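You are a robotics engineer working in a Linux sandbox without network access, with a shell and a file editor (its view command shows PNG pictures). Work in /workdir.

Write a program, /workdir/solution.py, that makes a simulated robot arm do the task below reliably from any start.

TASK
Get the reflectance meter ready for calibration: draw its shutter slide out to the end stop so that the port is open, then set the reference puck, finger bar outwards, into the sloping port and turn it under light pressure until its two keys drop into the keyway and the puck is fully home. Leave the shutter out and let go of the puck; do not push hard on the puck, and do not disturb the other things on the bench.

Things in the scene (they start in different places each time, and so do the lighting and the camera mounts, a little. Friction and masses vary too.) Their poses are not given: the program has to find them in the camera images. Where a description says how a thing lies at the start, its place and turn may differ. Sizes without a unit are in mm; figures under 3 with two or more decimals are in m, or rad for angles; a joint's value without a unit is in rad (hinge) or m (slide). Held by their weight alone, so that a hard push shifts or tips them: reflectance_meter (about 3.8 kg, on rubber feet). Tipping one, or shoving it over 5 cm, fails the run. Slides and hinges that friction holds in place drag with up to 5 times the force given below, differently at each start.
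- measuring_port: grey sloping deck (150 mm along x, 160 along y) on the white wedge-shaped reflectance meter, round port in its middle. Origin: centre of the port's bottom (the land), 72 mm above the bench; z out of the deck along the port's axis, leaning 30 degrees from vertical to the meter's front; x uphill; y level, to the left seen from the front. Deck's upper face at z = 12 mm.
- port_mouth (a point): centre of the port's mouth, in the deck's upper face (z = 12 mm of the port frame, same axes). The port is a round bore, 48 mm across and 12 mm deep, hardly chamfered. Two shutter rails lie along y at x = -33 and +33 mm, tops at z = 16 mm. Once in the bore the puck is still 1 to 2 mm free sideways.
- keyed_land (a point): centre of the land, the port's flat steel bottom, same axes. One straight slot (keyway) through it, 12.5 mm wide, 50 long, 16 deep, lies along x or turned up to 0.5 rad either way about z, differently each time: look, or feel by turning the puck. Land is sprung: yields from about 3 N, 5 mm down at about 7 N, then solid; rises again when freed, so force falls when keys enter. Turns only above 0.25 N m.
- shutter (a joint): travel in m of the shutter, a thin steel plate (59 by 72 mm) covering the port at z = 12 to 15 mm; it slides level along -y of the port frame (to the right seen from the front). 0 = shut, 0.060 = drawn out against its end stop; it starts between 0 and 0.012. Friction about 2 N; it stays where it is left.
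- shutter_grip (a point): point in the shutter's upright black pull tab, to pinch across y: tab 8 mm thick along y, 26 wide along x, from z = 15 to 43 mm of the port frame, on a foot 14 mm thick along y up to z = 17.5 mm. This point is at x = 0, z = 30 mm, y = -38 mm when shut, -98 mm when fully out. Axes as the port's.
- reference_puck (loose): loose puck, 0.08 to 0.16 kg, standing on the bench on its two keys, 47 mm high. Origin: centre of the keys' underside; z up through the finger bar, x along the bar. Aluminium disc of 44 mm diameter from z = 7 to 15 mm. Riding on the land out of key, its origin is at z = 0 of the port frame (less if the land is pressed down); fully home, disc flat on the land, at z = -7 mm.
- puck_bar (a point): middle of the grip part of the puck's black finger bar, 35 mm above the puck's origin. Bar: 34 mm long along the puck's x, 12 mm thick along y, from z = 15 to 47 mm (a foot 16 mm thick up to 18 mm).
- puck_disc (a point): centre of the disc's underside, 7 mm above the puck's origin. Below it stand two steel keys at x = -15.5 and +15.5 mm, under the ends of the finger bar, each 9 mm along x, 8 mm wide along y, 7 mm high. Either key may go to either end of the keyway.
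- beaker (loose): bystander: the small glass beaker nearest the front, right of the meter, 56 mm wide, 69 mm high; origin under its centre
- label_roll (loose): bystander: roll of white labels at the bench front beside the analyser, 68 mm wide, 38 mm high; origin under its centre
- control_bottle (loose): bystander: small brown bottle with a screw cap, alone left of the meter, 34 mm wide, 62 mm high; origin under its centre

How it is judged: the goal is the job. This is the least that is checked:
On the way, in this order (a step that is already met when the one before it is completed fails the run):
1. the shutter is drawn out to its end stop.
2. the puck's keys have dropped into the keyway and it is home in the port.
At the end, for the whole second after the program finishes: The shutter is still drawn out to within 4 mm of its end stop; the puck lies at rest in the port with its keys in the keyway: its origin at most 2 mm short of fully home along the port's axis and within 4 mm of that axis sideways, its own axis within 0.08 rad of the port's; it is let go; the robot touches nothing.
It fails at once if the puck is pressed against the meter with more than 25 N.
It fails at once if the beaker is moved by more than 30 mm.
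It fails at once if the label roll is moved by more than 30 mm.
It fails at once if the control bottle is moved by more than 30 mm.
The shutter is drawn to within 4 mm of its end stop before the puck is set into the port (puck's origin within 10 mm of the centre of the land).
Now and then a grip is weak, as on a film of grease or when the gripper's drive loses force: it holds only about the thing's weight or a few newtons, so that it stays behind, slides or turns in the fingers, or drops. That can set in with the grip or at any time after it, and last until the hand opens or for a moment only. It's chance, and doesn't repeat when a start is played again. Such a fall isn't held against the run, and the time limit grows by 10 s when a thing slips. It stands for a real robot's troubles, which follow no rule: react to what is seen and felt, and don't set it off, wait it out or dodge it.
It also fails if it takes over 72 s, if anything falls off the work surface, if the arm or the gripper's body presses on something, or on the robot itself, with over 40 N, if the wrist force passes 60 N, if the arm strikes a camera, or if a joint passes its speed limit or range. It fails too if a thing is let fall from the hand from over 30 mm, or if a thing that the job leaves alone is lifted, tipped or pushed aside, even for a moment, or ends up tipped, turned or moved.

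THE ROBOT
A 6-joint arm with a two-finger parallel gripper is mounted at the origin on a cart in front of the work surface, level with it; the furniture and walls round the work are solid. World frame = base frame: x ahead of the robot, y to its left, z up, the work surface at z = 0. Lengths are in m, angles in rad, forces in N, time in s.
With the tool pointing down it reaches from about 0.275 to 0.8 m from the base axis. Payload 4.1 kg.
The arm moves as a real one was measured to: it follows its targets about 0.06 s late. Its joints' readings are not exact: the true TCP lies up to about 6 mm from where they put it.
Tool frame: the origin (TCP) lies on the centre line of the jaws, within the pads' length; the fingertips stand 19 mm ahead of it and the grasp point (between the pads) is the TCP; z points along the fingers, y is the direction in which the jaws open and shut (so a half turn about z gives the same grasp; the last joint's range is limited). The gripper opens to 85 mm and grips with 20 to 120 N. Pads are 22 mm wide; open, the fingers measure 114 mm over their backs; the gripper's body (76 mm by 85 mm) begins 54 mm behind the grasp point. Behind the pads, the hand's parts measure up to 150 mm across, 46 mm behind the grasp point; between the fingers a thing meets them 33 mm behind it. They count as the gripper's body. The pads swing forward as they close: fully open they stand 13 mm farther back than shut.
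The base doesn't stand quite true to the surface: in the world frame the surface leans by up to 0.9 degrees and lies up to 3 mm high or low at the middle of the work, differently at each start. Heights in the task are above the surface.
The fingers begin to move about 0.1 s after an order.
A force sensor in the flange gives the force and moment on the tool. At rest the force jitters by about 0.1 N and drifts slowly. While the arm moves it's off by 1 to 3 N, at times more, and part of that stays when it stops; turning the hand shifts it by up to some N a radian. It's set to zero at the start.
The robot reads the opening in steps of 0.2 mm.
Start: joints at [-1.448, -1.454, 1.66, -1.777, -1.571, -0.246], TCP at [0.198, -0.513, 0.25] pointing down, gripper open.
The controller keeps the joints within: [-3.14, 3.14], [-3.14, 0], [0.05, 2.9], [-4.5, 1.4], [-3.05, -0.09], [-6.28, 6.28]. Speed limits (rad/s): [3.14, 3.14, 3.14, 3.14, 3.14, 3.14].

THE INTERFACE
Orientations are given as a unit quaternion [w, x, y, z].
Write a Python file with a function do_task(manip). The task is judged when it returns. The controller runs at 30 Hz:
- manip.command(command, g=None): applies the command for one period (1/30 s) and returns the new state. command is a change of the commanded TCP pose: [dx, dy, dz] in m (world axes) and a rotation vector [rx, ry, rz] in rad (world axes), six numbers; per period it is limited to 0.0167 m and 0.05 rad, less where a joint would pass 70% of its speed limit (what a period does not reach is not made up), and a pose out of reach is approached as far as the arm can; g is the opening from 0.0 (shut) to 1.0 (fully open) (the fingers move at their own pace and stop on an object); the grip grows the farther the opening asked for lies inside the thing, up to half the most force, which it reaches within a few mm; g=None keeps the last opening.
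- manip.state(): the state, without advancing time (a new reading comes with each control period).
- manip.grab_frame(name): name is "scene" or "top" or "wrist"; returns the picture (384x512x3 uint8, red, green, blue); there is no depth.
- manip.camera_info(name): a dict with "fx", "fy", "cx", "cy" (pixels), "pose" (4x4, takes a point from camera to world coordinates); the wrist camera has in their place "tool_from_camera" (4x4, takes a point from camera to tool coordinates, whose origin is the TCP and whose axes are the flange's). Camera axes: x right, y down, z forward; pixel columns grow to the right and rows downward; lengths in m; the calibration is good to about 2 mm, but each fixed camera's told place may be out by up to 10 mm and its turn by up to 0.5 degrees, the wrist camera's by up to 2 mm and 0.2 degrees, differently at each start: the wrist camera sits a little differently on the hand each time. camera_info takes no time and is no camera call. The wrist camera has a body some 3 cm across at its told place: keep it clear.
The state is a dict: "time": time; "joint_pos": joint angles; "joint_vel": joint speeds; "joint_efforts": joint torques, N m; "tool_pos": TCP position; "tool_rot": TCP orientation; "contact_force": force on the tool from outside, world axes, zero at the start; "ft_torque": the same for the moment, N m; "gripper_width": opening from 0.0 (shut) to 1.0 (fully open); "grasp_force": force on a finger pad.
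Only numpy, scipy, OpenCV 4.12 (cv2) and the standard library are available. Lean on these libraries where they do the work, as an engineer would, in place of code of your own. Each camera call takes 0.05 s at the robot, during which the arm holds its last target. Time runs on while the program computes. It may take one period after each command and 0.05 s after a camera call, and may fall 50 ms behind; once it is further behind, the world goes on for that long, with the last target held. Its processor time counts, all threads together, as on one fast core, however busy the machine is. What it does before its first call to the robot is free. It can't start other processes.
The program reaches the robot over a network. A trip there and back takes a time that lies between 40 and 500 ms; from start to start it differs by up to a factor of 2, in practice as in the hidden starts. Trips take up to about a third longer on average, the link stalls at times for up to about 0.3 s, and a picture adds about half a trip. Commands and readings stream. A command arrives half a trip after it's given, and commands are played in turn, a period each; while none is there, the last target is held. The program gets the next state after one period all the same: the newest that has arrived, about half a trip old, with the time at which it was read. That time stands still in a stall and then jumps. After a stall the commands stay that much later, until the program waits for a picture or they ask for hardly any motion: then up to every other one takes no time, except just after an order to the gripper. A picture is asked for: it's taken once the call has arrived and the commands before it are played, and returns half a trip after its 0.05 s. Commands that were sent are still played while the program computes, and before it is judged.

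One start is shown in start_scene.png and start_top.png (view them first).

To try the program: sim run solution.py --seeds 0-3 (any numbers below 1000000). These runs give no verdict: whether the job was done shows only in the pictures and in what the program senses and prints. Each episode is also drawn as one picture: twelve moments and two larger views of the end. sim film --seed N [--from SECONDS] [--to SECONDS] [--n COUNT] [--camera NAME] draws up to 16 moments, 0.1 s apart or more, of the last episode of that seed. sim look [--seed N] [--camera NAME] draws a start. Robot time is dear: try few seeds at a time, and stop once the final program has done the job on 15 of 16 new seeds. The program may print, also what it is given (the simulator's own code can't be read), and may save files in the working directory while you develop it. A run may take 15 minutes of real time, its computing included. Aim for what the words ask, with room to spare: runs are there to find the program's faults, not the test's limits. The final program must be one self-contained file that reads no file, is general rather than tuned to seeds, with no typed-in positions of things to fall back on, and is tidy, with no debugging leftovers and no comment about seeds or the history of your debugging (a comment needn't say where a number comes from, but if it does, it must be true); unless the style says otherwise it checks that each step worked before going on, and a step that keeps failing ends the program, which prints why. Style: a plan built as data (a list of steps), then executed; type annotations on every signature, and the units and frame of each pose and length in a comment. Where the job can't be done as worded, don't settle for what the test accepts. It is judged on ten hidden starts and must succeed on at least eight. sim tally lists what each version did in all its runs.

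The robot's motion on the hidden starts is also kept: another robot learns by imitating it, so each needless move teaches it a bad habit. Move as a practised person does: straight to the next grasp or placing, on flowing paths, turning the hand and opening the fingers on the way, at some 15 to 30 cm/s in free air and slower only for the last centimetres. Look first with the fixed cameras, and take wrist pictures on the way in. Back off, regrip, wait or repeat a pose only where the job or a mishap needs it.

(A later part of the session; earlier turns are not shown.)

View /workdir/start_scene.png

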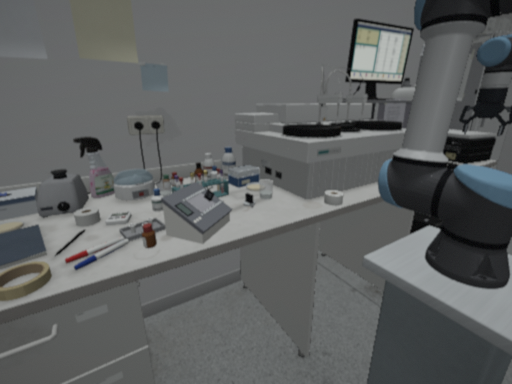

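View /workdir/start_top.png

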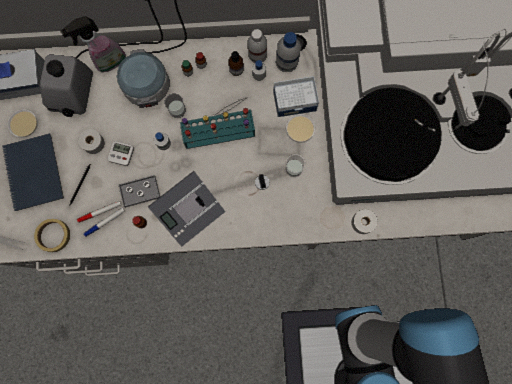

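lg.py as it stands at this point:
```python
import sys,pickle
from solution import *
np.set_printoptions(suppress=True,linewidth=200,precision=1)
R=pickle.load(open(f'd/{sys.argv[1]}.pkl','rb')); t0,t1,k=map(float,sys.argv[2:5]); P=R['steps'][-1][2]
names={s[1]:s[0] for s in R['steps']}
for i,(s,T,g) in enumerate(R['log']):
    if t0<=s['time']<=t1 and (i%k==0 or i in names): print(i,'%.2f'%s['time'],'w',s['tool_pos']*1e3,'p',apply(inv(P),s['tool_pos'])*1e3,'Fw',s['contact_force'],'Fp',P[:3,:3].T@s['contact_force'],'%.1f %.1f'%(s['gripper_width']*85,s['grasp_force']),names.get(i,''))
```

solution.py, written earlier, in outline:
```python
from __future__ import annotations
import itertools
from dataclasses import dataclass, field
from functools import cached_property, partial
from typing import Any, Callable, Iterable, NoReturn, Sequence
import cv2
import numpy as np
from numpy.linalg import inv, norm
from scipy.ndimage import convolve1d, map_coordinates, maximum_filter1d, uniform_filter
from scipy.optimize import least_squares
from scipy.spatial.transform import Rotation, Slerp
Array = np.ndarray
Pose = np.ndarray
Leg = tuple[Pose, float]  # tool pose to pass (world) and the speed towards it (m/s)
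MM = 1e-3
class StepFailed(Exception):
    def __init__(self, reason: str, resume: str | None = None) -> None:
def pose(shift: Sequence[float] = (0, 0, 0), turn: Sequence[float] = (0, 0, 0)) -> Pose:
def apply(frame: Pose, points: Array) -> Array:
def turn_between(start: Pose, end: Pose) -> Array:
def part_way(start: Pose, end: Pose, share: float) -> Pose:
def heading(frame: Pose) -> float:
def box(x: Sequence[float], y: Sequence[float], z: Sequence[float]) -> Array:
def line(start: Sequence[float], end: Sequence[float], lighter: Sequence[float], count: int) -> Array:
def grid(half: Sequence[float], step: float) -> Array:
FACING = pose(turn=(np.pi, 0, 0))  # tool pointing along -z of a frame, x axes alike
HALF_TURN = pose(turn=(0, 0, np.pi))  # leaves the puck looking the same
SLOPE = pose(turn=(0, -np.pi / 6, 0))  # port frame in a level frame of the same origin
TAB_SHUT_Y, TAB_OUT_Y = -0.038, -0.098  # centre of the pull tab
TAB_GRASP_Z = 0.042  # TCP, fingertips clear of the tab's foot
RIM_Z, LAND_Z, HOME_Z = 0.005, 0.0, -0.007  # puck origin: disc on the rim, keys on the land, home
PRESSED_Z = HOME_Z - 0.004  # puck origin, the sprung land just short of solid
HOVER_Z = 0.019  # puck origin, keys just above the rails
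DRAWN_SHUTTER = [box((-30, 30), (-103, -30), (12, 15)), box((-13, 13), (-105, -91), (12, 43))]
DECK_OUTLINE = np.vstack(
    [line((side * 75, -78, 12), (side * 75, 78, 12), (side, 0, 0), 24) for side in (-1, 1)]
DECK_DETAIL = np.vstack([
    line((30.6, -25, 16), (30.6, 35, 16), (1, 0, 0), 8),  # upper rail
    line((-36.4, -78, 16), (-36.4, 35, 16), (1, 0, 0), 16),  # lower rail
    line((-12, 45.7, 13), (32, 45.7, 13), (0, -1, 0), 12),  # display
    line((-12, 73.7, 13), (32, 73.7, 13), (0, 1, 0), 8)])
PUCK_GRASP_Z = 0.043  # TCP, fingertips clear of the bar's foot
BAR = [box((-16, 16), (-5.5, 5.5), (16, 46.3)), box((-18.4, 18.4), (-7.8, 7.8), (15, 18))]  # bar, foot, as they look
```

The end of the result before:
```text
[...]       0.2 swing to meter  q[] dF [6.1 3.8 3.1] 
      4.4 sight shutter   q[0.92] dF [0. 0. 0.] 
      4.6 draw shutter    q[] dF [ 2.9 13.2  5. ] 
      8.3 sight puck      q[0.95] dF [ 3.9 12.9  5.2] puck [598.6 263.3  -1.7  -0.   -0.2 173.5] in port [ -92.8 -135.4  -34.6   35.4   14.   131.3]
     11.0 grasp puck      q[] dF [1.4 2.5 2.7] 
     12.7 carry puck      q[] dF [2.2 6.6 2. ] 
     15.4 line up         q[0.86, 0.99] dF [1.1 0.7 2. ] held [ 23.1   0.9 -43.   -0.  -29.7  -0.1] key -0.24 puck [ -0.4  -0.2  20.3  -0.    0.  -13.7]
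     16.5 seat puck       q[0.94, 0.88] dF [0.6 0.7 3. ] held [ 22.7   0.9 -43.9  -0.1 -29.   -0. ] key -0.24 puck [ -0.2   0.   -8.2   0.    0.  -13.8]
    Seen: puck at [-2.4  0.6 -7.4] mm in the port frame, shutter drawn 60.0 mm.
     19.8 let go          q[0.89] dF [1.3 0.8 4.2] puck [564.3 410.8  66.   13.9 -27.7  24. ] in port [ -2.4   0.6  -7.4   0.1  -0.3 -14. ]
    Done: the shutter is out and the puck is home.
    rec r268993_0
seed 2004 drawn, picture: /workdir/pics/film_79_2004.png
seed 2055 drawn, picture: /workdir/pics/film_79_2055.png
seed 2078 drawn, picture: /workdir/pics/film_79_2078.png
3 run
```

```bash
cd /workdir && cat vw.py; python lg.py r267709_0 15.9 25.6 3
```

View /workdir/pics/film_79_2004.png

```text
import sys,pickle,cv2,numpy as np
ims=[]
for a in sys.argv[1:]:
    n,i=a.split(':'); ims.append(pickle.load(open(f'd/{n}.pkl','rb'))['views'][int(i)]['img'])
while len(ims)%3: ims.append(ims[0]*0)
cv2.imwrite('o.png',np.vstack([np.hstack(ims[i:i+3]) for i in range(0,len(ims),3)])[...,::-1])
445 16.52 w [534.6 257.3 132.2] p [-0.4 -0.8 69.1] Fw [-3.6  0.5 -1.4] Fp [-3.   2.5  0.1] 10.5 63.0 seat puck
447 16.58 w [534.6 257.3 132.2] p [-0.4 -0.8 69.1] Fw [-3.6  0.4 -1.4] Fp [-3.   2.4  0.1] 10.5 63.0 
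450 16.68 w [534.7 257.3 132.1] p [-0.4 -0.9 68.9] Fw [-3.9  0.2 -1.3] Fp [-3.3  2.4  0.4] 10.5 63.0 
453 16.78 w [535.3 257.5 131.2] p [-0.4 -1.1 67.9] Fw [-3.8  0.3 -1.1] Fp [-3.1  2.5  0.5] 10.5 63.0 
456 16.88 w [536.8 258.1 128.5] p [-0.3 -1.5 64.7] Fw [-3.6 -0.2 -1.3] Fp [-3.3  2.   0.4] 10.5 63.0 
459 16.99 w [538.4 259.2 124.9] p [-0.4 -1.6 60.6] Fw [-3.4 -0.2 -1.2] Fp [-3.1  1.8  0.4] 10.5 63.0 
462 17.09 w [539.3 259.8 122.8] p [-0.5 -1.6 58.3] Fw [-3.5  0.3 -1.3] Fp [-3.   2.3  0.2] 10.5 63.0 
465 17.18 w [539.5 260.  122.4] p [-0.5 -1.6 57.8] Fw [-3.4  0.4 -1. ] Fp [-2.7  2.3  0.3] 10.5 63.0 
468 17.29 w [539.7 260.1 122.2] p [-0.4 -1.6 57.5] Fw [-3.4  0.3 -1.4] Fp [-3.   2.3  0.1] 10.5 63.0 
471 17.38 w [539.8 260.2 121.9] p [-0.4 -1.6 57.1] Fw [-3.9  0.3 -1.2] Fp [-3.2  2.5  0.4] 10.5 63.0 
474 17.48 w [540.  260.3 121.5] p [-0.5 -1.6 56.7] Fw [-3.9  0.4 -1.2] Fp [-3.1  2.6  0.4] 10.5 63.0 
477 17.59 w [540.1 260.5 121.1] p [-0.4 -1.5 56.3] Fw [-3.7  0.1 -1.3] Fp [-3.2  2.2  0.3] 10.5 63.0 
480 17.68 w [540.3 260.6 120.8] p [-0.4 -1.5 55.9] Fw [-3.8  0.3 -1.3] Fp [-3.1  2.4  0.3] 10.5 63.0 
483 17.78 w [540.4 260.7 120.5] p [-0.5 -1.5 55.5] Fw [-3.6  0.3 -0.9] Fp [-2.8  2.4  0.6] 10.5 63.0 
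486 17.88 w [540.6 260.8 120.1] p [-0.5 -1.6 55.1] Fw [-3.4  0.7 -1.5] Fp [-2.8  2.5 -0.2] 10.5 63.0 
489 17.99 w [540.8 261.  119.8] p [-0.4 -1.5 54.7] Fw [-3.4  0.4 -1.3] Fp [-2.8  2.3  0.1] 10.5 63.0 
492 18.08 w [540.9 261.  119.4] p [-0.5 -1.6 54.3] Fw [-3.6  0.6 -1.3] Fp [-2.9  2.6  0.2] 10.5 63.0 
495 18.18 w [541.1 261.2 119.1] p [-0.4 -1.5 53.9] Fw [-3.4  0.5 -1.4] Fp [-2.8  2.4  0. ] 10.5 63.0 
498 18.29 w [541.4 261.4 118.4] p [-0.4 -1.5 53.1] Fw [-3.6  0.4 -1.2] Fp [-2.9  2.5  0.3] 10.5 63.0 
501 18.38 w [541.8 261.6 117.8] p [-0.4 -1.6 52.4] Fw [-8.  -1.7  4.3] Fp [-4.4  3.4  7.4] 10.5 63.8 
504 18.48 w [541.9 261.8 116.8] p [-0.7 -1.6 51.4] Fw [-4.7 -1.2 -2.3] Fp [-5.   1.8  0.2] 10.5 62.9 
505 19.12 w [541.  261.1 119.2] p [-0.5 -1.5 54.1] Fw [-3.5  0.5 -1.5] Fp [-2.9  2.5 -0. ] 10.5 63.0 seat puck
507 19.19 w [541.  261.1 119.3] p [-0.4 -1.5 54.1] Fw [-3.5  0.6 -1.8] Fp [-3.   2.6 -0.3] 10.5 63.0 
510 19.30 w [540.9 261.1 119.4] p [-0.5 -1.5 54.3] Fw [-3.6  0.5 -1.8] Fp [-3.1  2.5 -0.2] 10.5 63.0 
513 19.39 w [540.4 260.7 120.5] p [-0.5 -1.6 55.5] Fw [-3.4  0.7 -1.9] Fp [-3.   2.6 -0.5] 10.5 63.0 
516 19.50 w [539.3 259.7 123.4] p [-0.3 -1.7 58.9] Fw [-2.7  0.8 -1.5] Fp [-2.2  2.3 -0.4] 10.5 63.0 
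519 19.59 w [538.1 258.6 126.6] p [-0.1 -1.8 62.4] Fw [-3.1  0.3 -1.4] Fp [-2.7  2.1 -0.1] 10.5 63.0 
522 19.69 w [537.6 258.1 128.4] p [ 0.2 -1.9 64.4] Fw [-3.9 -0.  -1.5] Fp [-3.5  2.3  0.3] 10.5 63.0 
525 19.80 w [538.4 258.8 126.6] p [ 0.2 -1.9 62.2] Fw [-3.2 -0.4 -1.6] Fp [-3.2  1.6  0. ] 10.5 63.0 
528 19.90 w [539.3 259.5 124.2] p [-0.  -1.9 59.6] Fw [-3.5  0.4 -2.1] Fp [-3.3  2.4 -0.6] 10.5 63.0 
531 19.99 w [539.6 259.6 123.6] p [-0.  -1.9 58.9] Fw [-3.8  0.2 -1.6] Fp [-3.4  2.4  0.1] 10.5 63.0 
534 20.09 w [539.8 259.8 123.4] p [ 0.1 -1.9 58.6] Fw [-3.9  0.2 -1.6] Fp [-3.4  2.5  0.1] 10.5 63.0 
537 20.19 w [539.9 259.9 123.1] p [ 0.  -1.9 58.2] Fw [-3.6  0.2 -1.3] Fp [-3.1  2.3  0.2] 10.5 63.0 
540 20.29 w [540.1 260.  122.7] p [ 0.1 -1.9 57.8] Fw [-3.7  0.6 -1.5] Fp [-3.   2.7 -0. ] 10.5 63.0 
543 20.40 w [540.2 260.1 122.3] p [ 0.  -1.9 57.4] Fw [-3.6  0.7 -1.6] Fp [-2.9  2.7 -0.1] 10.5 63.0 
546 20.49 w [540.4 260.2 122. ] p [ 0.1 -1.9 57. ] Fw [-3.6  0.3 -1.1] Fp [-2.9  2.4  0.3] 10.5 63.0 
549 20.59 w [540.5 260.3 121.7] p [ 0.  -1.9 56.6] Fw [-3.6  0.3 -1.3] Fp [-3.   2.4  0.2] 10.5 63.0 
552 20.69 w [540.7 260.5 121.3] p [ 0.  -1.9 56.2] Fw [-3.5  0.4 -1.4] Fp [-2.9  2.4  0.1] 10.5 63.0 
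555 20.79 w [540.9 260.6 121. ] p [ 0.  -1.9 55.8] Fw [-3.4  0.6 -1.3] Fp [-2.8  2.5  0.1] 10.5 63.0 
558 20.90 w [541.  260.7 120.6] p [ 0.  -1.9 55.4] Fw [-3.5  0.4 -1.4] Fp [-2.9  2.4  0.1] 10.5 63.0 
561 20.99 w [541.2 260.8 120.3] p [ 0.  -1.9 55. ] Fw [-3.5  0.2 -1.5] Fp [-3.1  2.2  0.1] 10.5 63.0 
564 21.10 w [541.4 261.  119.7] p [ 0.  -1.9 54.3] Fw [-3.7  0.1 -1.4] Fp [-3.2  2.3  0.2] 10.5 63.0 
567 21.18 w [541.7 261.3 119. ] p [ 0.  -1.9 53.6] Fw [-3.6  0.5 -1.3] Fp [-2.9  2.5  0.2] 10.5 63.0 
570 21.50 w [542.5 261.7 117.8] p [ 0.1 -1.9 52.1] Fw [-14.3  -5.3  11.4] Fp [-7.   4.2 17.2] 10.5 65.1 
573 21.60 w [542.5 261.7 117.8] p [ 0.1 -2.  52.2] Fw [-14.2  -5.2  11.1] Fp [-7.1  4.1 16.9] 10.5 65.1 
576 21.69 w [542.5 261.6 117.8] p [ 0.1 -2.  52.2] Fw [-14.3  -5.5  11.2] Fp [-7.2  4.  17.1] 10.5 65.1 
579 21.80 w [542.5 261.6 117.8] p [ 0.1 -2.  52.2] Fw [-14.5  -5.   11.2] Fp [-7.1  4.5 17. ] 10.5 65.1 
582 21.89 w [542.6 261.5 117.9] p [ 0.3 -2.2 52.2] Fw [-12.7  -6.9  11.6] Fp [-6.6  1.9 17.1] 10.5 65.0 
585 21.99 w [542.8 261.4 118. ] p [ 0.3 -2.3 52.2] Fw [-11.7  -8.1  10.9] Fp [-6.9  0.4 16.5] 10.5 64.9 
588 22.10 w [542.9 261.4 118.1] p [ 0.4 -2.4 52.3] Fw [-11.1  -8.   11.4] Fp [-6.3  0.1 16.7] 10.5 64.9 
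591 22.19 w [542.9 261.5 118.2] p [ 0.5 -2.4 52.3] Fw [-10.8  -8.4  11. ] Fp [-6.4 -0.4 16.3] 10.5 64.9 
594 22.30 w [543.  261.5 118.2] p [ 0.6 -2.4 52.3] Fw [-10.1  -7.9  11.2] Fp [-5.5 -0.4 16.1] 10.5 64.9 
597 22.39 w [543.  261.6 118.2] p [ 0.7 -2.4 52.3] Fw [-10.3  -8.   10.7] Fp [-6.  -0.4 15.8] 10.5 64.9 
600 22.49 w [543.  261.7 118.2] p [ 0.7 -2.2 52.3] Fw [-8.7 -7.1 11.4] Fp [-4.1 -0.6 15.4] 10.5 64.9 
603 22.59 w [542.9 261.9 118.3] p [ 0.7 -2.  52.3] Fw [-12.6  -5.5  12.1] Fp [-5.6  3.  17.2] 10.5 65.1 
606 22.69 w [542.7 262.  118.2] p [ 0.7 -1.8 52.3] Fw [-14.1  -4.5  12.6] Fp [-5.9  4.6 17.9] 10.5 65.3 
609 22.79 w [542.6 262.  118.1] p [ 0.6 -1.7 52.2] Fw [-14.8  -3.8  12.5] Fp [-6.1  5.6 17.9] 10.5 65.3 
612 22.89 w [542.5 262.1 118. ] p [ 0.5 -1.7 52.2] Fw [-15.4  -3.4  12.9] Fp [-6.1  6.3 18.4] 10.5 65.4 
615 22.99 w [542.4 262.  118. ] p [ 0.4 -1.7 52.2] Fw [-15.6  -2.5  13.3] Fp [-5.6  7.2 18.6] 10.5 65.4 
618 23.10 w [542.4 262.  118. ] p [ 0.4 -1.7 52.2] Fw [-15.5  -2.4  12.6] Fp [-5.8  7.2 17.8] 10.5 65.4 
621 23.20 w [542.4 261.9 118. ] p [ 0.3 -1.7 52.2] Fw [-15.2  -2.7  13. ] Fp [-5.6  6.7 18.2] 10.5 65.4 
624 23.30 w [542.4 261.9 118. ] p [ 0.3 -1.7 52.2] Fw [-15.   -2.2  13.4] Fp [-5.   7.  18.3] 10.5 65.4 
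627 23.40 w [542.4 261.9 117.9] p [ 0.3 -1.7 52.2] Fw [-15.3  -2.3  13.2] Fp [-5.3  7.2 18.3] 10.5 65.4 
630 23.49 w [542.4 261.9 117.9] p [ 0.2 -1.7 52.2] Fw [-15.   -2.2  13.3] Fp [-5.1  7.1 18.2] 10.5 65.4 
633 23.59 w [542.4 261.8 117.9] p [ 0.2 -1.8 52.2] Fw [-14.8  -2.   13.4] Fp [-4.7  7.1 18.2] 10.5 65.4 
636 23.69 w [542.4 261.8 118. ] p [ 0.2 -1.8 52.3] Fw [-13.8  -1.8  13.7] Fp [-3.8  6.7 17.9] 10.5 65.4 
639 23.79 w [542.4 261.8 118. ] p [ 0.2 -1.8 52.2] Fw [-14.1  -1.5  13.7] Fp [-3.9  7.  18. ] 10.5 65.4 
642 23.89 w [542.5 261.6 118. ] p [ 0.2 -2.1 52.3] Fw [-13.3  -3.3  12.4] Fp [-4.9  5.2 17.1] 10.5 65.3 
645 23.99 w [542.5 261.4 117.9] p [ 0.1 -2.3 52.3] Fw [-12.4  -6.   11.9] Fp [-5.8  2.5 17.1] 10.5 65.1 
648 24.09 w [542.6 261.2 117.8] p [ 0.  -2.4 52.2] Fw [-12.4  -6.4  10.8] Fp [-6.6  2.1 16.2] 10.5 64.9 
651 24.19 w [542.6 261.2 117.8] p [-0.  -2.4 52.2] Fw [-12.1  -7.1  10.5] Fp [-6.9  1.4 16. ] 10.5 64.8 
654 24.29 w [542.6 261.2 117.8] p [-0.  -2.4 52.2] Fw [-12.5  -7.7   9.7] Fp [-7.9  1.2 15.7] 10.5 64.8 
657 24.39 w [542.7 261.2 117.8] p [ 0.  -2.5 52.2] Fw [-11.8  -8.6   9.9] Fp [-7.8  0.1 15.9] 10.5 64.8 
660 24.50 w [542.7 261.2 117.8] p [ 0.1 -2.5 52.2] Fw [-11.3  -8.3   9.3] Fp [-7.6 -0.  15. ] 10.5 64.7 
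663 24.59 w [542.8 261.2 117.9] p [ 0.1 -2.5 52.2] Fw [-11.4  -8.3   9.7] Fp [-7.4 -0.  15.4] 10.5 64.7 
666 24.69 w [542.8 261.4 118. ] p [ 0.3 -2.4 52.2] Fw [-11.5  -8.   10.6] Fp [-6.9  0.3 16.1] 10.5 64.9 
669 24.79 w [542.9 261.4 118.1] p [ 0.5 -2.4 52.3] Fw [-10.8  -8.4  11.3] Fp [-6.2 -0.4 16.6] 10.5 64.9 
672 24.89 w [542.9 261.5 118.2] p [ 0.6 -2.4 52.3] Fw [-10.4  -8.3  11. ] Fp [-6.1 -0.5 16.2] 10.5 64.9 
675 25.00 w [543.  261.5 118.3] p [ 0.7 -2.4 52.3] Fw [-10.1  -8.1  10.7] Fp [-5.9 -0.6 15.7] 10.5 64.9 
678 25.10 w [543.  261.6 118.2] p [ 0.7 -2.3 52.3] Fw [-9.7 -7.9 10.1] Fp [-5.8 -0.7 15. ] 10.5 64.8 
681 25.19 w [543.1 261.7 118.3] p [ 0.8 -2.3 52.3] Fw [-9.1 -7.5  9.9] Fp [-5.3 -0.7 14.4] 10.5 64.8 
684 25.29 w [543.1 261.7 118.4] p [ 0.9 -2.3 52.3] Fw [-9.1 -7.6 10.5] Fp [-5.  -0.7 15. ] 10.5 64.8 
687 25.40 w [543.1 261.8 118.4] p [ 0.9 -2.3 52.3] Fw [-8.2 -8.  10.1] Fp [-4.8 -1.6 14.4] 10.5 64.7 
688 25.43 w [543.1 261.8 118.4] p [ 0.9 -2.2 52.3] Fw [-8.2 -8.  10. ] Fp [-4.9 -1.6 14.3] 10.5 64.7 let go
690 25.49 w [543.2 261.9 118.4] p [ 1.  -2.2 52.3] Fw [-8.5 -6.9 10.3] Fp [-4.4 -0.5 14.3] 10.5 64.7 
693 25.59 w [543.1 262.  118.5] p [ 1.1 -2.1 52.3] Fw [-7.9 -7.2 10.2] Fp [-4.1 -1.2 14.1] 10.5 64.8
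```

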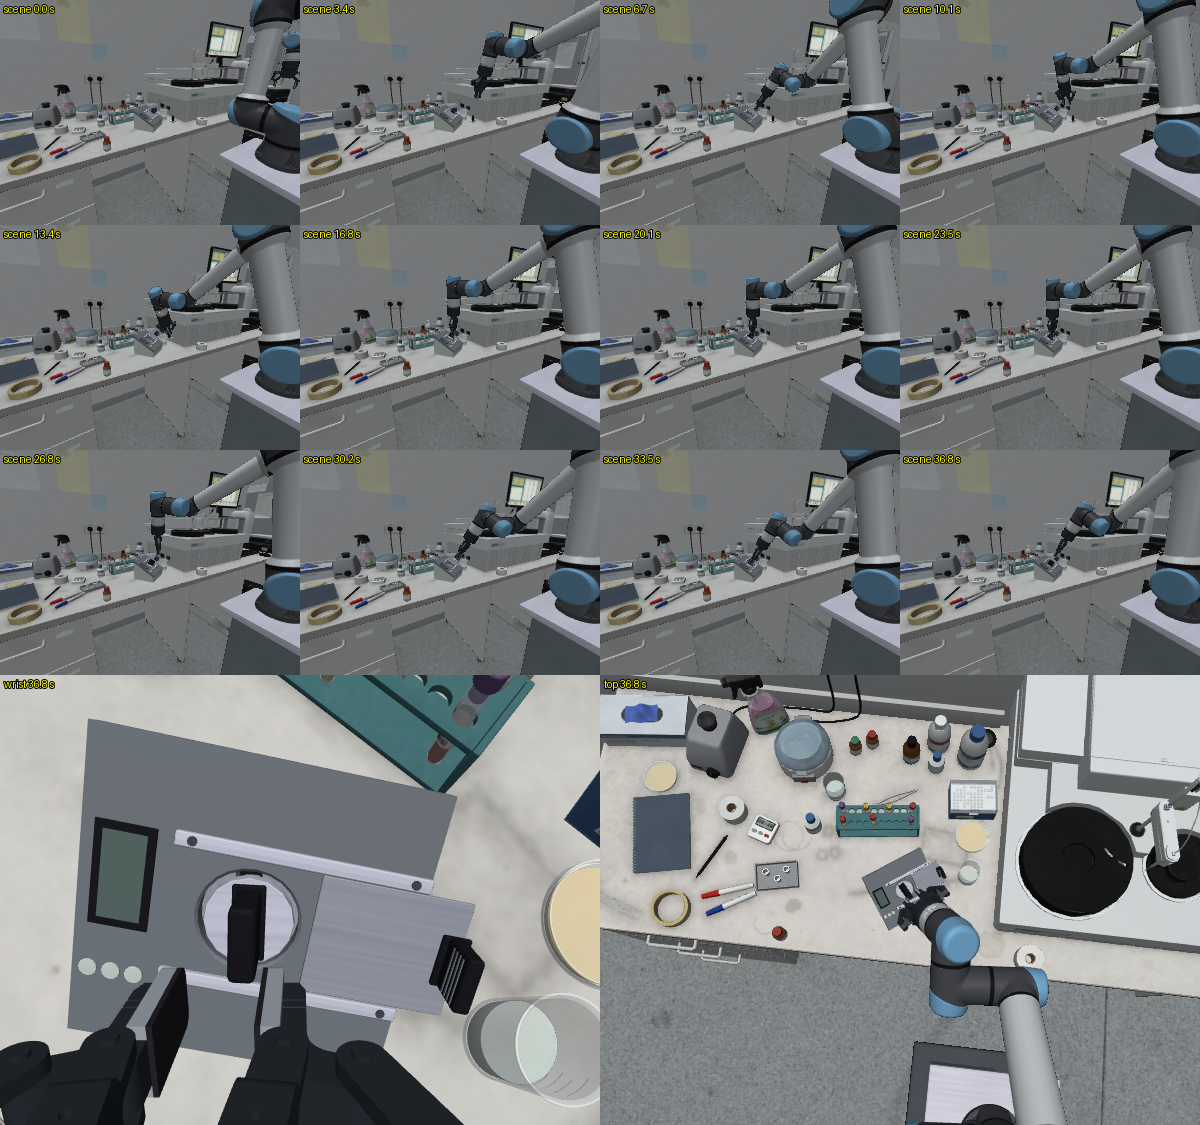

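```bash
cd /workdir && cat t4.py | head -30; cat > ov.py <<'E'
import sys,pickle
from solution import *
np.set_printoptions(suppress=True,linewidth=200,precision=2)
def show(T): return np.r_[T[:3,3]*1e3,np.degrees(Rotation.from_matrix(T[:3,:3]).as_rotvec())].round(1)
ims=[]
for a in sys.argv[1:]:
    n,i=a.split(':'); R=pickle.load(open(f'd/{n}.pkl','rb')); d=R['views'][int(i)]; nx=R['views'][int(i)+1]
    v=View(d['img'],d['lens'],d['cam'],np.zeros((384,512),np.uint8)).without(d['tool'],fingers(d['w']))
    puck=d['tool']@nx['held']; print(a,d['t'],'prior',show(FACING@d['held']),'fit',show(FACING@nx['held']),'cam in port',show(inv(nx['port'])@d['cam'])[:3],'port',show(nx['port']))
    K=4; im=cv2.resize((255*(d['img']/255.)**.6).astype(np.uint8),None,fx=K,fy=K,interpolation=cv2.INTER_CUBIC)
    im[cv2.resize(v.hidden,None,fx=K,fy=K,interpolation=0)>0,2]=120
    for p in v.project(puck,puck_edges(v,puck,True)[:,:3]): cv2.circle(im,tuple(((p+.5)*K-.5).round().astype(int).tolist()),2,(255,0,0),-1)
    for p in v.project(nx['port'],np.array([(24*np.cos(a),24*np.sin(a),12) for a in np.arange(40)*np.pi/20])*MM): cv2.circle(im,tuple(((p+.5)*K-.5).round().astype(int).tolist()),2,(0,255,0),-1)
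    c=v.project(puck,np.array([0,0,.02]))*K; ims.append(cv2.getRectSubPix(im,(640,640),tuple(c)))
while len(ims)%2: ims.append(ims[0]*0)
cv2.imwrite('o.png',np.vstack([np.hstack(ims[i:i+2]) for i in range(0,len(ims),2)])[...,::-1])
E
python ov.py r267709_0:3 r267709_0:4 r268993_0:3 r268993_0:4
```

View /workdir/o.png

```text
from solution import *
import pickle,time
np.set_printoptions(suppress=True,linewidth=200,precision=2)
def show(T): return np.r_[T[:3,3]*1e3,np.degrees(Rotation.from_matrix(T[:3,:3]).as_rotvec())].round(2)
def mk(img,info,tool=None,w=.034):
    K=np.array([[info['fx'],0,info['cx']],[0,info['fy'],info['cy']],[0,0,1]])
    v=View(img,K,info['pose'] if tool is None else tool@info['tool_from_camera'],np.zeros(img.shape[:2],np.uint8))
    return v if tool is None else v.without(tool,fingers(w))
def draw(v,T,E,k=3):
    im=cv2.resize(v.image,None,fx=k,fy=k,interpolation=cv2.INTER_CUBIC)
    c,_=cv2.findContours(cv2.resize(v.hidden,None,fx=k,fy=k),0,1); cv2.drawContours(im,c,-1,(0,0,255))
    for p in v.project(T,E[:,:3]): cv2.circle(im,tuple(((p+.5)*k-.5).round().astype(int).tolist()),1,(255,0,0),-1)
    return im
if __name__=='__main__':
  for s in range(12):
    d=pickle.load(open(f'd/seed{s}.pkl','rb')); v=mk(d['top'],d['top_info']); t=time.time()
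    P,a=find_meter(v); v=v.without(P, [box((-75, 75), (-80, 80), (12, 13))]); p,c=find_bar(v,pose((.58,.2,0)),(.2,.45),.002,np.arange(18)*np.pi/18); t=time.time()-t
    j=Job(None,P,p); g=choose_grasp(j); print(s,show(P),round(a,2),show(p),round(c,2),round(t,2),show(g@FACING)[4],round(1e3*clearance(P,j.puck@g,HAND_BODY+fingers(.03)[:2])))
  rows=[]
  for n in (298040,267100,264837):
    d=pickle.load(open(f'/workdir/d/f{n}.pkl','rb')); P=d['P']; print(n); row=[]
    V=[mk(sh['img'],sh['info'],sh['tool'],sh['w']) for sh in d['sh']]
    for i in (2,3,4):
        p,q=refine_puck(V[i],d['puck'],(0.01, 0.01, 0.01, 0.004, 0.004, 0.1)); print(' bench',i,show(inv(d['puck'])@p),round(q,2))
    for i in (5,6,7,8,9):
        tool=d['sh'][i]['tool']; H=tool@FACING@pose((0,0,-.043)); t=time.time()
        p,q=refine_puck(V[i],H,(0.004, 0.003, 0.003, 0.004, 0.03, 0.01)); v=V[i].without(p,[DISC * (1.1, 1.1, 1), KEYS, *BAR])
        Q,qq=refine_port(v,P,.003)
        print(' hand',i,show(inv(H)@p),round(q,2),show(inv(P)@Q),round(qq,2),np.round(find_keyway(v,Q),2) if i in(6,7) else show(inv(Q)@p),round(time.time()-t,3))
        if i in (7,8): row.append(draw(V[i],p,puck_edges(V[i],p))[500:,300:850])
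r267709_0:3 15.05 prior [ 21.5  -0.  -37.2  -0.  -30.    0. ] fit [ 24.1   1.7 -43.2   0.1 -29.6  -0.1] cam in port [110.9 -23.1 164.4] port [560.6 278.4  72.5   9.5 -28.7  35.4]
r267709_0:4 16.0917 prior [ 24.1   1.7 -43.2   0.1 -29.6  -0.1] fit [ 24.1   1.8 -43.3   0.2 -29.6  -0.1] cam in port [132.8   2.2 135.8] port [560.8 277.8  72.7   9.6 -28.6  35.4]
r268993_0:3 15.675 prior [ 21.5   0.  -37.2   0.  -30.   -0. ] fit [ 23.1   0.9 -43.   -0.  -29.7  -0.1] cam in port [111.8 -23.4 164.2] port [562.9 409.4  73.5  10.2 -29.2  37.6]
r268993_0:4 16.7667 prior [ 23.1   0.9 -43.   -0.  -29.7  -0.1] fit [ 22.7   0.9 -43.9  -0.1 -29.   -0. ] cam in port [121.7 -54.  135.1] port [563.4 409.2  73.6  10.4 -29.2  37.6]
```

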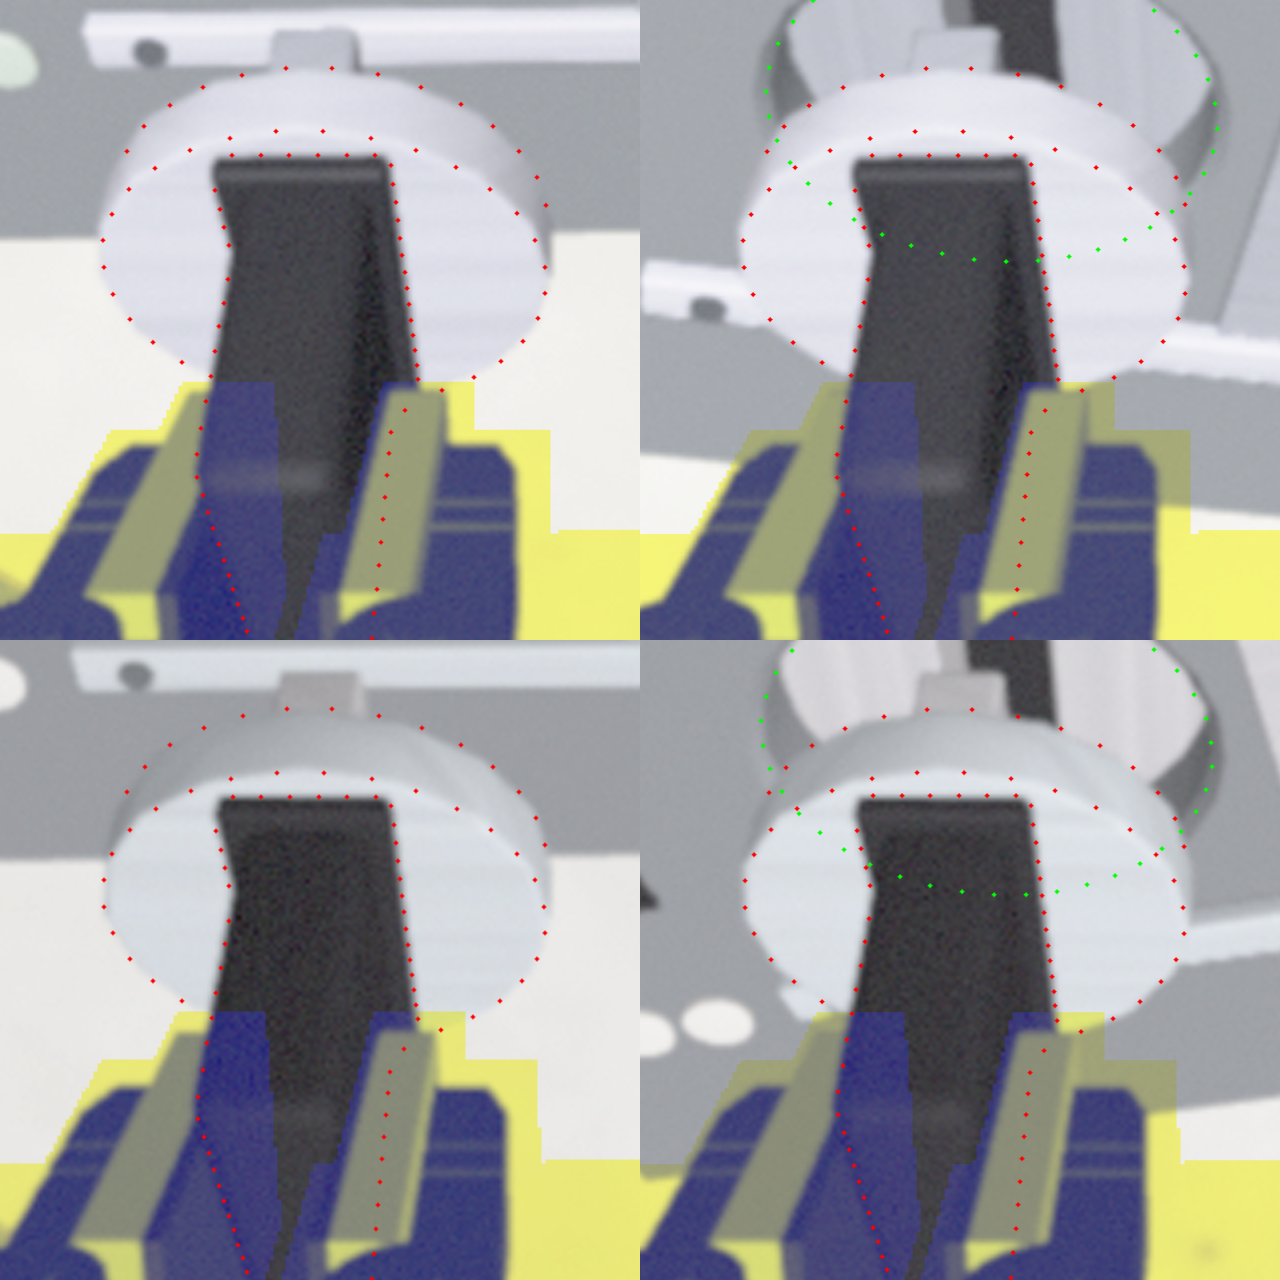

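```bash
cd /workdir && cat > bias.py <<'E'
import sys,pickle,glob
from solution import *
import solution as S
np.set_printoptions(suppress=True,linewidth=200,precision=2)
def show(T): return np.r_[T[:3,3]*1e3,np.degrees(Rotation.from_matrix(T[:3,:3]).as_rotvec())].round(1)
def tl(s): return pose(s['tool_pos'],Rotation.from_quat(s['tool_rot'],scalar_first=True).as_rotvec())
C=[]
for f in sorted(glob.glob('d/r*.pkl')):
    R=pickle.load(open(f,'rb')); st=R['steps']
    for k,s in enumerate(st[:-1]):
        if s[0]!='seat puck' or len(s)<4: continue
        i0,i1=s[1],st[k+1][1]; port,held=s[2],s[3]
        V=[v for v in R['views'] if i0<=v['i']<i1 and v['name']=='wrist']
        if not V: continue
        L=[l[0] for l in R['log'][i0:min(i1+6,len(R['log']))]]
        F=np.array([port[:3,2]@l['contact_force'] for l in L]); F-=np.median(F[:30])
        j=np.argmax(F>1.5)
        if j==0: continue
        p=inv(port)@tl(L[j])@held
        C.append(dict(f=f,view=V[0],port=port,held=held,tool=tl(L[j]),n=len(V),F=F.max()))
        print(f,len(V),show(FACING@held),show(p)[:3],F.max().round(1))
pickle.dump(C,open('contacts.pkl','wb'))
E
python bias.py
```

```text
d/r248967_1.pkl 1 [  0.6   0.4 -42.3   0.   -0.6  -0.2] [-0.2  0.  -8.6] 4.3
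d/r250468_2.pkl 1 [ -3.1  -0.2 -44.4   0.    0.6  -0.2] [-0.2  0.1 -8.4] 4.7
d/r253749_0.pkl 1 [ 23.    0.2 -40.6  -0.  -29.2   0.2] [-0.2  0.  -8.2] 4.7
d/r258760_0.pkl 1 [ 20.6  -0.1 -42.2   0.1 -28.4  -0. ] [-0.2  0.  -7.9] 4.2
d/r258760_1.pkl 1 [  0.    0.  -46.2   0.   -1.1  -0.2] [-0.3 -0.  -9.4] 3.8
d/r264837_0.pkl 2 [ -0.    0.2 -45.5   0.    0.1  -0.4] [-0.2  0.2 -1.1] 4.6
d/r264837_1.pkl 2 [ -4.1  -1.  -58.1  -0.1  10.4  -0.2] [-0.1 -0.  -7.2] 4.4
d/r265793_0.pkl 1 [  0.8   0.9 -42.6   0.   -0.4  -0.2] [-0.1  0.  -8.6] 4.1
d/r267100_0.pkl 1 [-15.1   0.2 -48.8  -0.   17.1  -0.1] [-0.1  0.  -9.7] 4.6
d/r267430_0.pkl 1 [ -8.9   1.  -49.2   0.   11.2  -0.2] [-0.1  0.  -8.9] 4.5
d/r267709_0.pkl 1 [ 24.1   1.8 -43.3   0.2 -29.6  -0.1] [-0.1 -0.   2.5] 7.9
d/r267709_0.pkl 2 [ 24.7   1.8 -42.5   0.3 -30.2   0. ] [1.3 0.  3.3] 18.7
d/r267709_0.pkl 1 [  0.9   0.7 -45.4  -0.    0.7  -0.2] [-0.1 -0.  -8.4] 4.6
d/r268993_0.pkl 1 [ 22.7   0.9 -43.9  -0.1 -29.   -0. ] [-0.2  0.  -8.2] 4.2
d/r271138_0.pkl 1 [  0.3   0.9 -43.8   0.   -0.4  -0.1] [-0.2  0.  -9. ] 4.5
d/r271829_0.pkl 1 [ -0.3  -0.4 -44.9   0.    0.   -0.3] [-0.3  0.  -8.6] 4.2
d/r271829_1.pkl 1 [ -0.7  -0.3 -45.4   0.    0.8  -0.3] [ 0.1 -0.  -8.6] 4.2
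d/r279448_0.pkl 1 [  0.7  -0.3 -41.7   0.   -0.4  -0.2] [-0.1 -0.  -8.9] 4.7
d/r279448_1.pkl 1 [ -0.9  -0.5 -46.9   0.    1.   -0.2] [-0.1  0.  -8.7] 4.4
d/r279947_0.pkl 1 [ 21.8   1.2 -41.3  -0.1 -29.3   0. ] [-0.1  0.  -8.2] 5.1
d/r286550_0.pkl 1 [  8.4  -0.1 -40.2   0.1 -10.5  -0.4] [-0.2  0.  -8.7] 4.7
d/r286550_1.pkl 1 [  7.1  -0.2 -41.1   0.1  -8.5  -0.3] [-0.1  0.  -8.8] 4.3
d/r286920_0.pkl 1 [  0.8   1.5 -41.6   0.   -0.2  -0.1] [-0.2  0.  -8.5] 4.4
d/r286920_2.pkl 1 [-12.6   0.7 -60.   -0.   23.2  -0.2] [-0.1  0.  -9.4] 4.4
d/r295759_0.pkl 1 [  0.9   0.3 -41.9   0.   -0.7  -0.1] [-0.1  0.  -8.6] 3.8
d/r295759_1.pkl 1 [  0.3   0.3 -42.8   0.    0.7  -0.2] [-0.2 -0.  -8.6] 4.7
d/r296404_0.pkl 1 [ -2.2  -0.7 -47.3  -0.    1.2  -0.2] [-0.2  0.  -8.6] 4.4
d/r298040_0.pkl 1 [  0.3   1.6 -43.8  -0.   -0.1   0. ] [-0.1  0.  -8.4] 4.6
d/r298040_1.pkl 1 [ 14.3   1.6 -41.2  -0.  -18.9  -0. ] [-0.2  0.1 -8.1] 4.5
d/r300355_0.pkl 1 [ -0.9   2.1 -44.3   0.    0.5  -0.2] [-0.2  0.  -8.4] 4.2
```

```bash
cd /workdir && cat > bias2.py <<'E'
import pickle,solution as S
from solution import *
np.set_printoptions(suppress=True,linewidth=220,precision=1)
C=[c for c in pickle.load(open('contacts.pkl','rb')) if c['n']==1]
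lean=np.array([np.degrees(Rotation.from_matrix((FACING@c['held'])[:3,:3]).as_rotvec()[1]) for c in C]); o=np.argsort(lean); C=[C[i] for i in o]; lean=lean[o]
V=[View(d['img'],d['lens'],d['cam'],np.zeros((384,512),np.uint8)).without(d['tool'],fingers(d['w'])) for d in (c['view'] for c in C)]
def run(bw=5.5,bl=16,bt=46.3,fw=7.8,fl=18.4,r=22,say=True):
    S.BAR=[box((-bl,bl),(-bw,bw),(16,bt)),box((-fl,fl),(-fw,fw),(15,18))]
    S.DISC_CORNERS=np.array([(r*np.cos(a),r*np.sin(a),15) for a in np.arange(16)*np.pi/8])*MM
    z=[];q=[];x=[]
    for c,v in zip(C,V):
        t=c['view']['tool']; p,qq=fit_edges(v,t@c['held'],[(k,partial(puck_edges,v,rims=True)) for k in (4,3,3)],(0.004,0.003,0.004,0.004,0.025,0.01))
        w=(inv(c['port'])@c['tool']@inv(t)@p)[:3,3]*1e3; z.append(w[2]-(12 if c['F']>7 else 0)+7); q.append(qq); x.append(w[0])
    z=np.array(z); print(dict(bw=bw,bl=bl,bt=bt,fw=fw,fl=fl,r=r),'mean %.2f sd %.2f q %.3f'%(z.mean(),z.std(),np.mean(q))); 
    if say: print('  ',z)
print('  ',lean.round()); print([c['f'] for c in C][:5])
run()
for k in [dict(r=21.7),dict(r=22.3),dict(bw=5.3),dict(bw=5.7),dict(fw=7.6),dict(fw=8),dict(fl=18.1),dict(fl=18.7),dict(bl=15.5),dict(bl=16.5),dict(bt=45.8),dict(bw=5.35,fw=7.65,fl=18.25)]: run(**k)
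E
python bias2.py
```

```text
   [-30. -29. -29. -29. -28. -19. -10.  -8.  -1.  -1.  -1.  -0.  -0.  -0.  -0.  -0.   0.   0.   1.   1.   1.   1.   1.   1.  11.  17.  23.]
['d/r267709_0.pkl', 'd/r279947_0.pkl', 'd/r253749_0.pkl', 'd/r268993_0.pkl', 'd/r258760_0.pkl']
{'bw': 5.5, 'bl': 16, 'bt': 46.3, 'fw': 7.8, 'fl': 18.4, 'r': 22} mean -1.78 sd 0.57 q 0.878
   [-2.6 -1.2 -1.3 -1.2 -1.  -1.4 -1.3 -1.8 -2.4 -2.1 -1.5 -2.1 -1.2 -2.2 -1.9 -1.9 -2.5 -1.2 -1.2 -1.3 -1.5 -1.6 -1.5 -2.  -2.4 -2.7 -3.2]
{'bw': 5.5, 'bl': 16, 'bt': 46.3, 'fw': 7.8, 'fl': 18.4, 'r': 21.7} mean -0.28 sd 0.77 q 0.870
   [-1.5 -0.3 -0.3 -0.2  0.1 -0.2 -0.1 -0.2 -0.8 -0.2 -0.1 -0.5  0.6 -0.4 -0.2  0.1 -0.7  0.7  1.2  0.7  0.3  0.3  0.2 -0.5 -1.7 -2.5 -1.4]
{'bw': 5.5, 'bl': 16, 'bt': 46.3, 'fw': 7.8, 'fl': 18.4, 'r': 22.3} mean -3.21 sd 0.58 q 0.863
   [-3.6 -2.3 -2.2 -2.2 -2.2 -2.7 -2.7 -3.2 -3.9 -3.8 -3.3 -3.7 -3.  -3.6 -3.6 -3.8 -4.2 -3.1 -2.8 -3.1 -3.3 -3.5 -3.  -3.2 -3.  -3.2 -4.5]
{'bw': 5.3, 'bl': 16, 'bt': 46.3, 'fw': 7.8, 'fl': 18.4, 'r': 22} mean -1.75 sd 0.66 q 0.887
   [-2.4 -1.2 -1.  -1.2 -0.9 -1.4 -1.3 -1.6 -2.5 -2.  -1.7 -2.2 -1.  -2.  -1.4 -1.6 -2.4 -1.2 -1.2 -1.2 -1.3 -1.6 -1.5 -1.9 -2.9 -3.2 -3.2]
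{'bw': 5.7, 'bl': 16, 'bt': 46.3, 'fw': 7.8, 'fl': 18.4, 'r': 22} mean -1.78 sd 0.59 q 0.875
   [-2.6 -1.3 -1.3 -1.3 -1.  -1.4 -1.3 -1.8 -2.3 -2.1 -1.5 -2.  -0.9 -1.8 -1.8 -1.9 -2.5 -1.2 -1.2 -1.3 -1.6 -1.8 -1.6 -2.5 -1.8 -3.2 -3. ]
{'bw': 5.5, 'bl': 16, 'bt': 46.3, 'fw': 7.6, 'fl': 18.4, 'r': 22} mean -1.30 sd 0.69 q 0.870
   [-2.1 -0.8 -0.9 -0.5 -0.8 -1.  -0.9 -1.3 -2.  -1.6 -1.  -1.9 -0.6 -1.7 -0.6 -1.1 -2.3 -0.8 -0.  -0.5 -1.3 -1.4 -1.  -1.7 -1.7 -2.8 -2.8]
{'bw': 5.5, 'bl': 16, 'bt': 46.3, 'fw': 8, 'fl': 18.4, 'r': 22} mean -2.32 sd 0.80 q 0.872
   [-2.9 -1.4 -1.6 -1.5 -1.3 -1.6 -1.8 -2.1 -3.6 -2.7 -1.9 -2.9 -1.4 -2.6 -2.4 -2.5 -3.1 -1.6 -1.7 -1.9 -1.8 -2.3 -1.9 -2.8 -4.  -4.3 -3.1]
{'bw': 5.5, 'bl': 16, 'bt': 46.3, 'fw': 7.8, 'fl': 18.1, 'r': 22} mean -2.05 sd 0.62 q 0.855
   [-2.5 -1.3 -1.4 -1.3 -1.2 -1.6 -1.5 -1.9 -2.6 -2.4 -2.1 -2.2 -1.2 -1.6 -2.6 -2.5 -2.9 -1.4 -1.7 -1.5 -2.  -2.7 -2.  -1.9 -3.2 -3.2 -3. ]
{'bw': 5.5, 'bl': 16, 'bt': 46.3, 'fw': 7.8, 'fl': 18.7, 'r': 22} mean -1.31 sd 0.65 q 0.886
   [-2.4 -1.  -1.1 -1.3 -0.9 -1.2 -1.1 -1.4 -2.  -1.4 -1.6 -1.7 -0.6 -1.7 -0.6 -1.2 -1.6 -0.5 -0.3 -0.4 -1.  -1.1 -0.9 -1.1 -1.5 -2.7 -3.1]
{'bw': 5.5, 'bl': 15.5, 'bt': 46.3, 'fw': 7.8, 'fl': 18.4, 'r': 22} mean -1.70 sd 0.57 q 0.888
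   [-2.5 -1.2 -1.1 -1.3 -1.  -1.5 -1.2 -1.5 -2.1 -2.  -1.6 -2.2 -1.4 -1.8 -1.9 -1.9 -2.4 -1.2 -1.2 -1.2 -1.4 -1.7 -1.3 -2.  -1.1 -3.2 -2.9]
{'bw': 5.5, 'bl': 16.5, 'bt': 46.3, 'fw': 7.8, 'fl': 18.4, 'r': 22} mean -1.81 sd 0.66 q 0.878
   [-2.6 -1.2 -1.3 -1.2 -0.9 -1.4 -1.3 -1.9 -2.3 -2.2 -1.5 -2.  -1.  -2.  -1.6 -1.7 -2.6 -1.1 -0.9 -1.3 -1.7 -1.7 -1.6 -2.3 -2.8 -3.4 -3.2]
{'bw': 5.5, 'bl': 16, 'bt': 45.8, 'fw': 7.8, 'fl': 18.4, 'r': 22} mean -1.76 sd 0.57 q 0.883
   [-2.5 -1.3 -1.2 -1.3 -1.  -1.4 -1.2 -1.7 -2.3 -2.  -1.6 -2.2 -1.3 -2.  -1.8 -2.1 -2.4 -1.1 -1.2 -1.3 -1.4 -1.6 -1.5 -2.1 -2.  -3.2 -2.9]
{'bw': 5.35, 'bl': 16, 'bt': 46.3, 'fw': 7.65, 'fl': 18.25, 'r': 22} mean -1.46 sd 0.60 q 0.869
   [-2.1 -1.  -0.9 -0.7 -0.8 -1.1 -1.  -1.4 -1.8 -1.7 -1.2 -2.  -0.5 -1.7 -1.8 -1.5 -2.3 -0.9 -0.9 -1.1 -1.3 -1.6 -1.  -1.4 -2.1 -2.9 -2.6]
```

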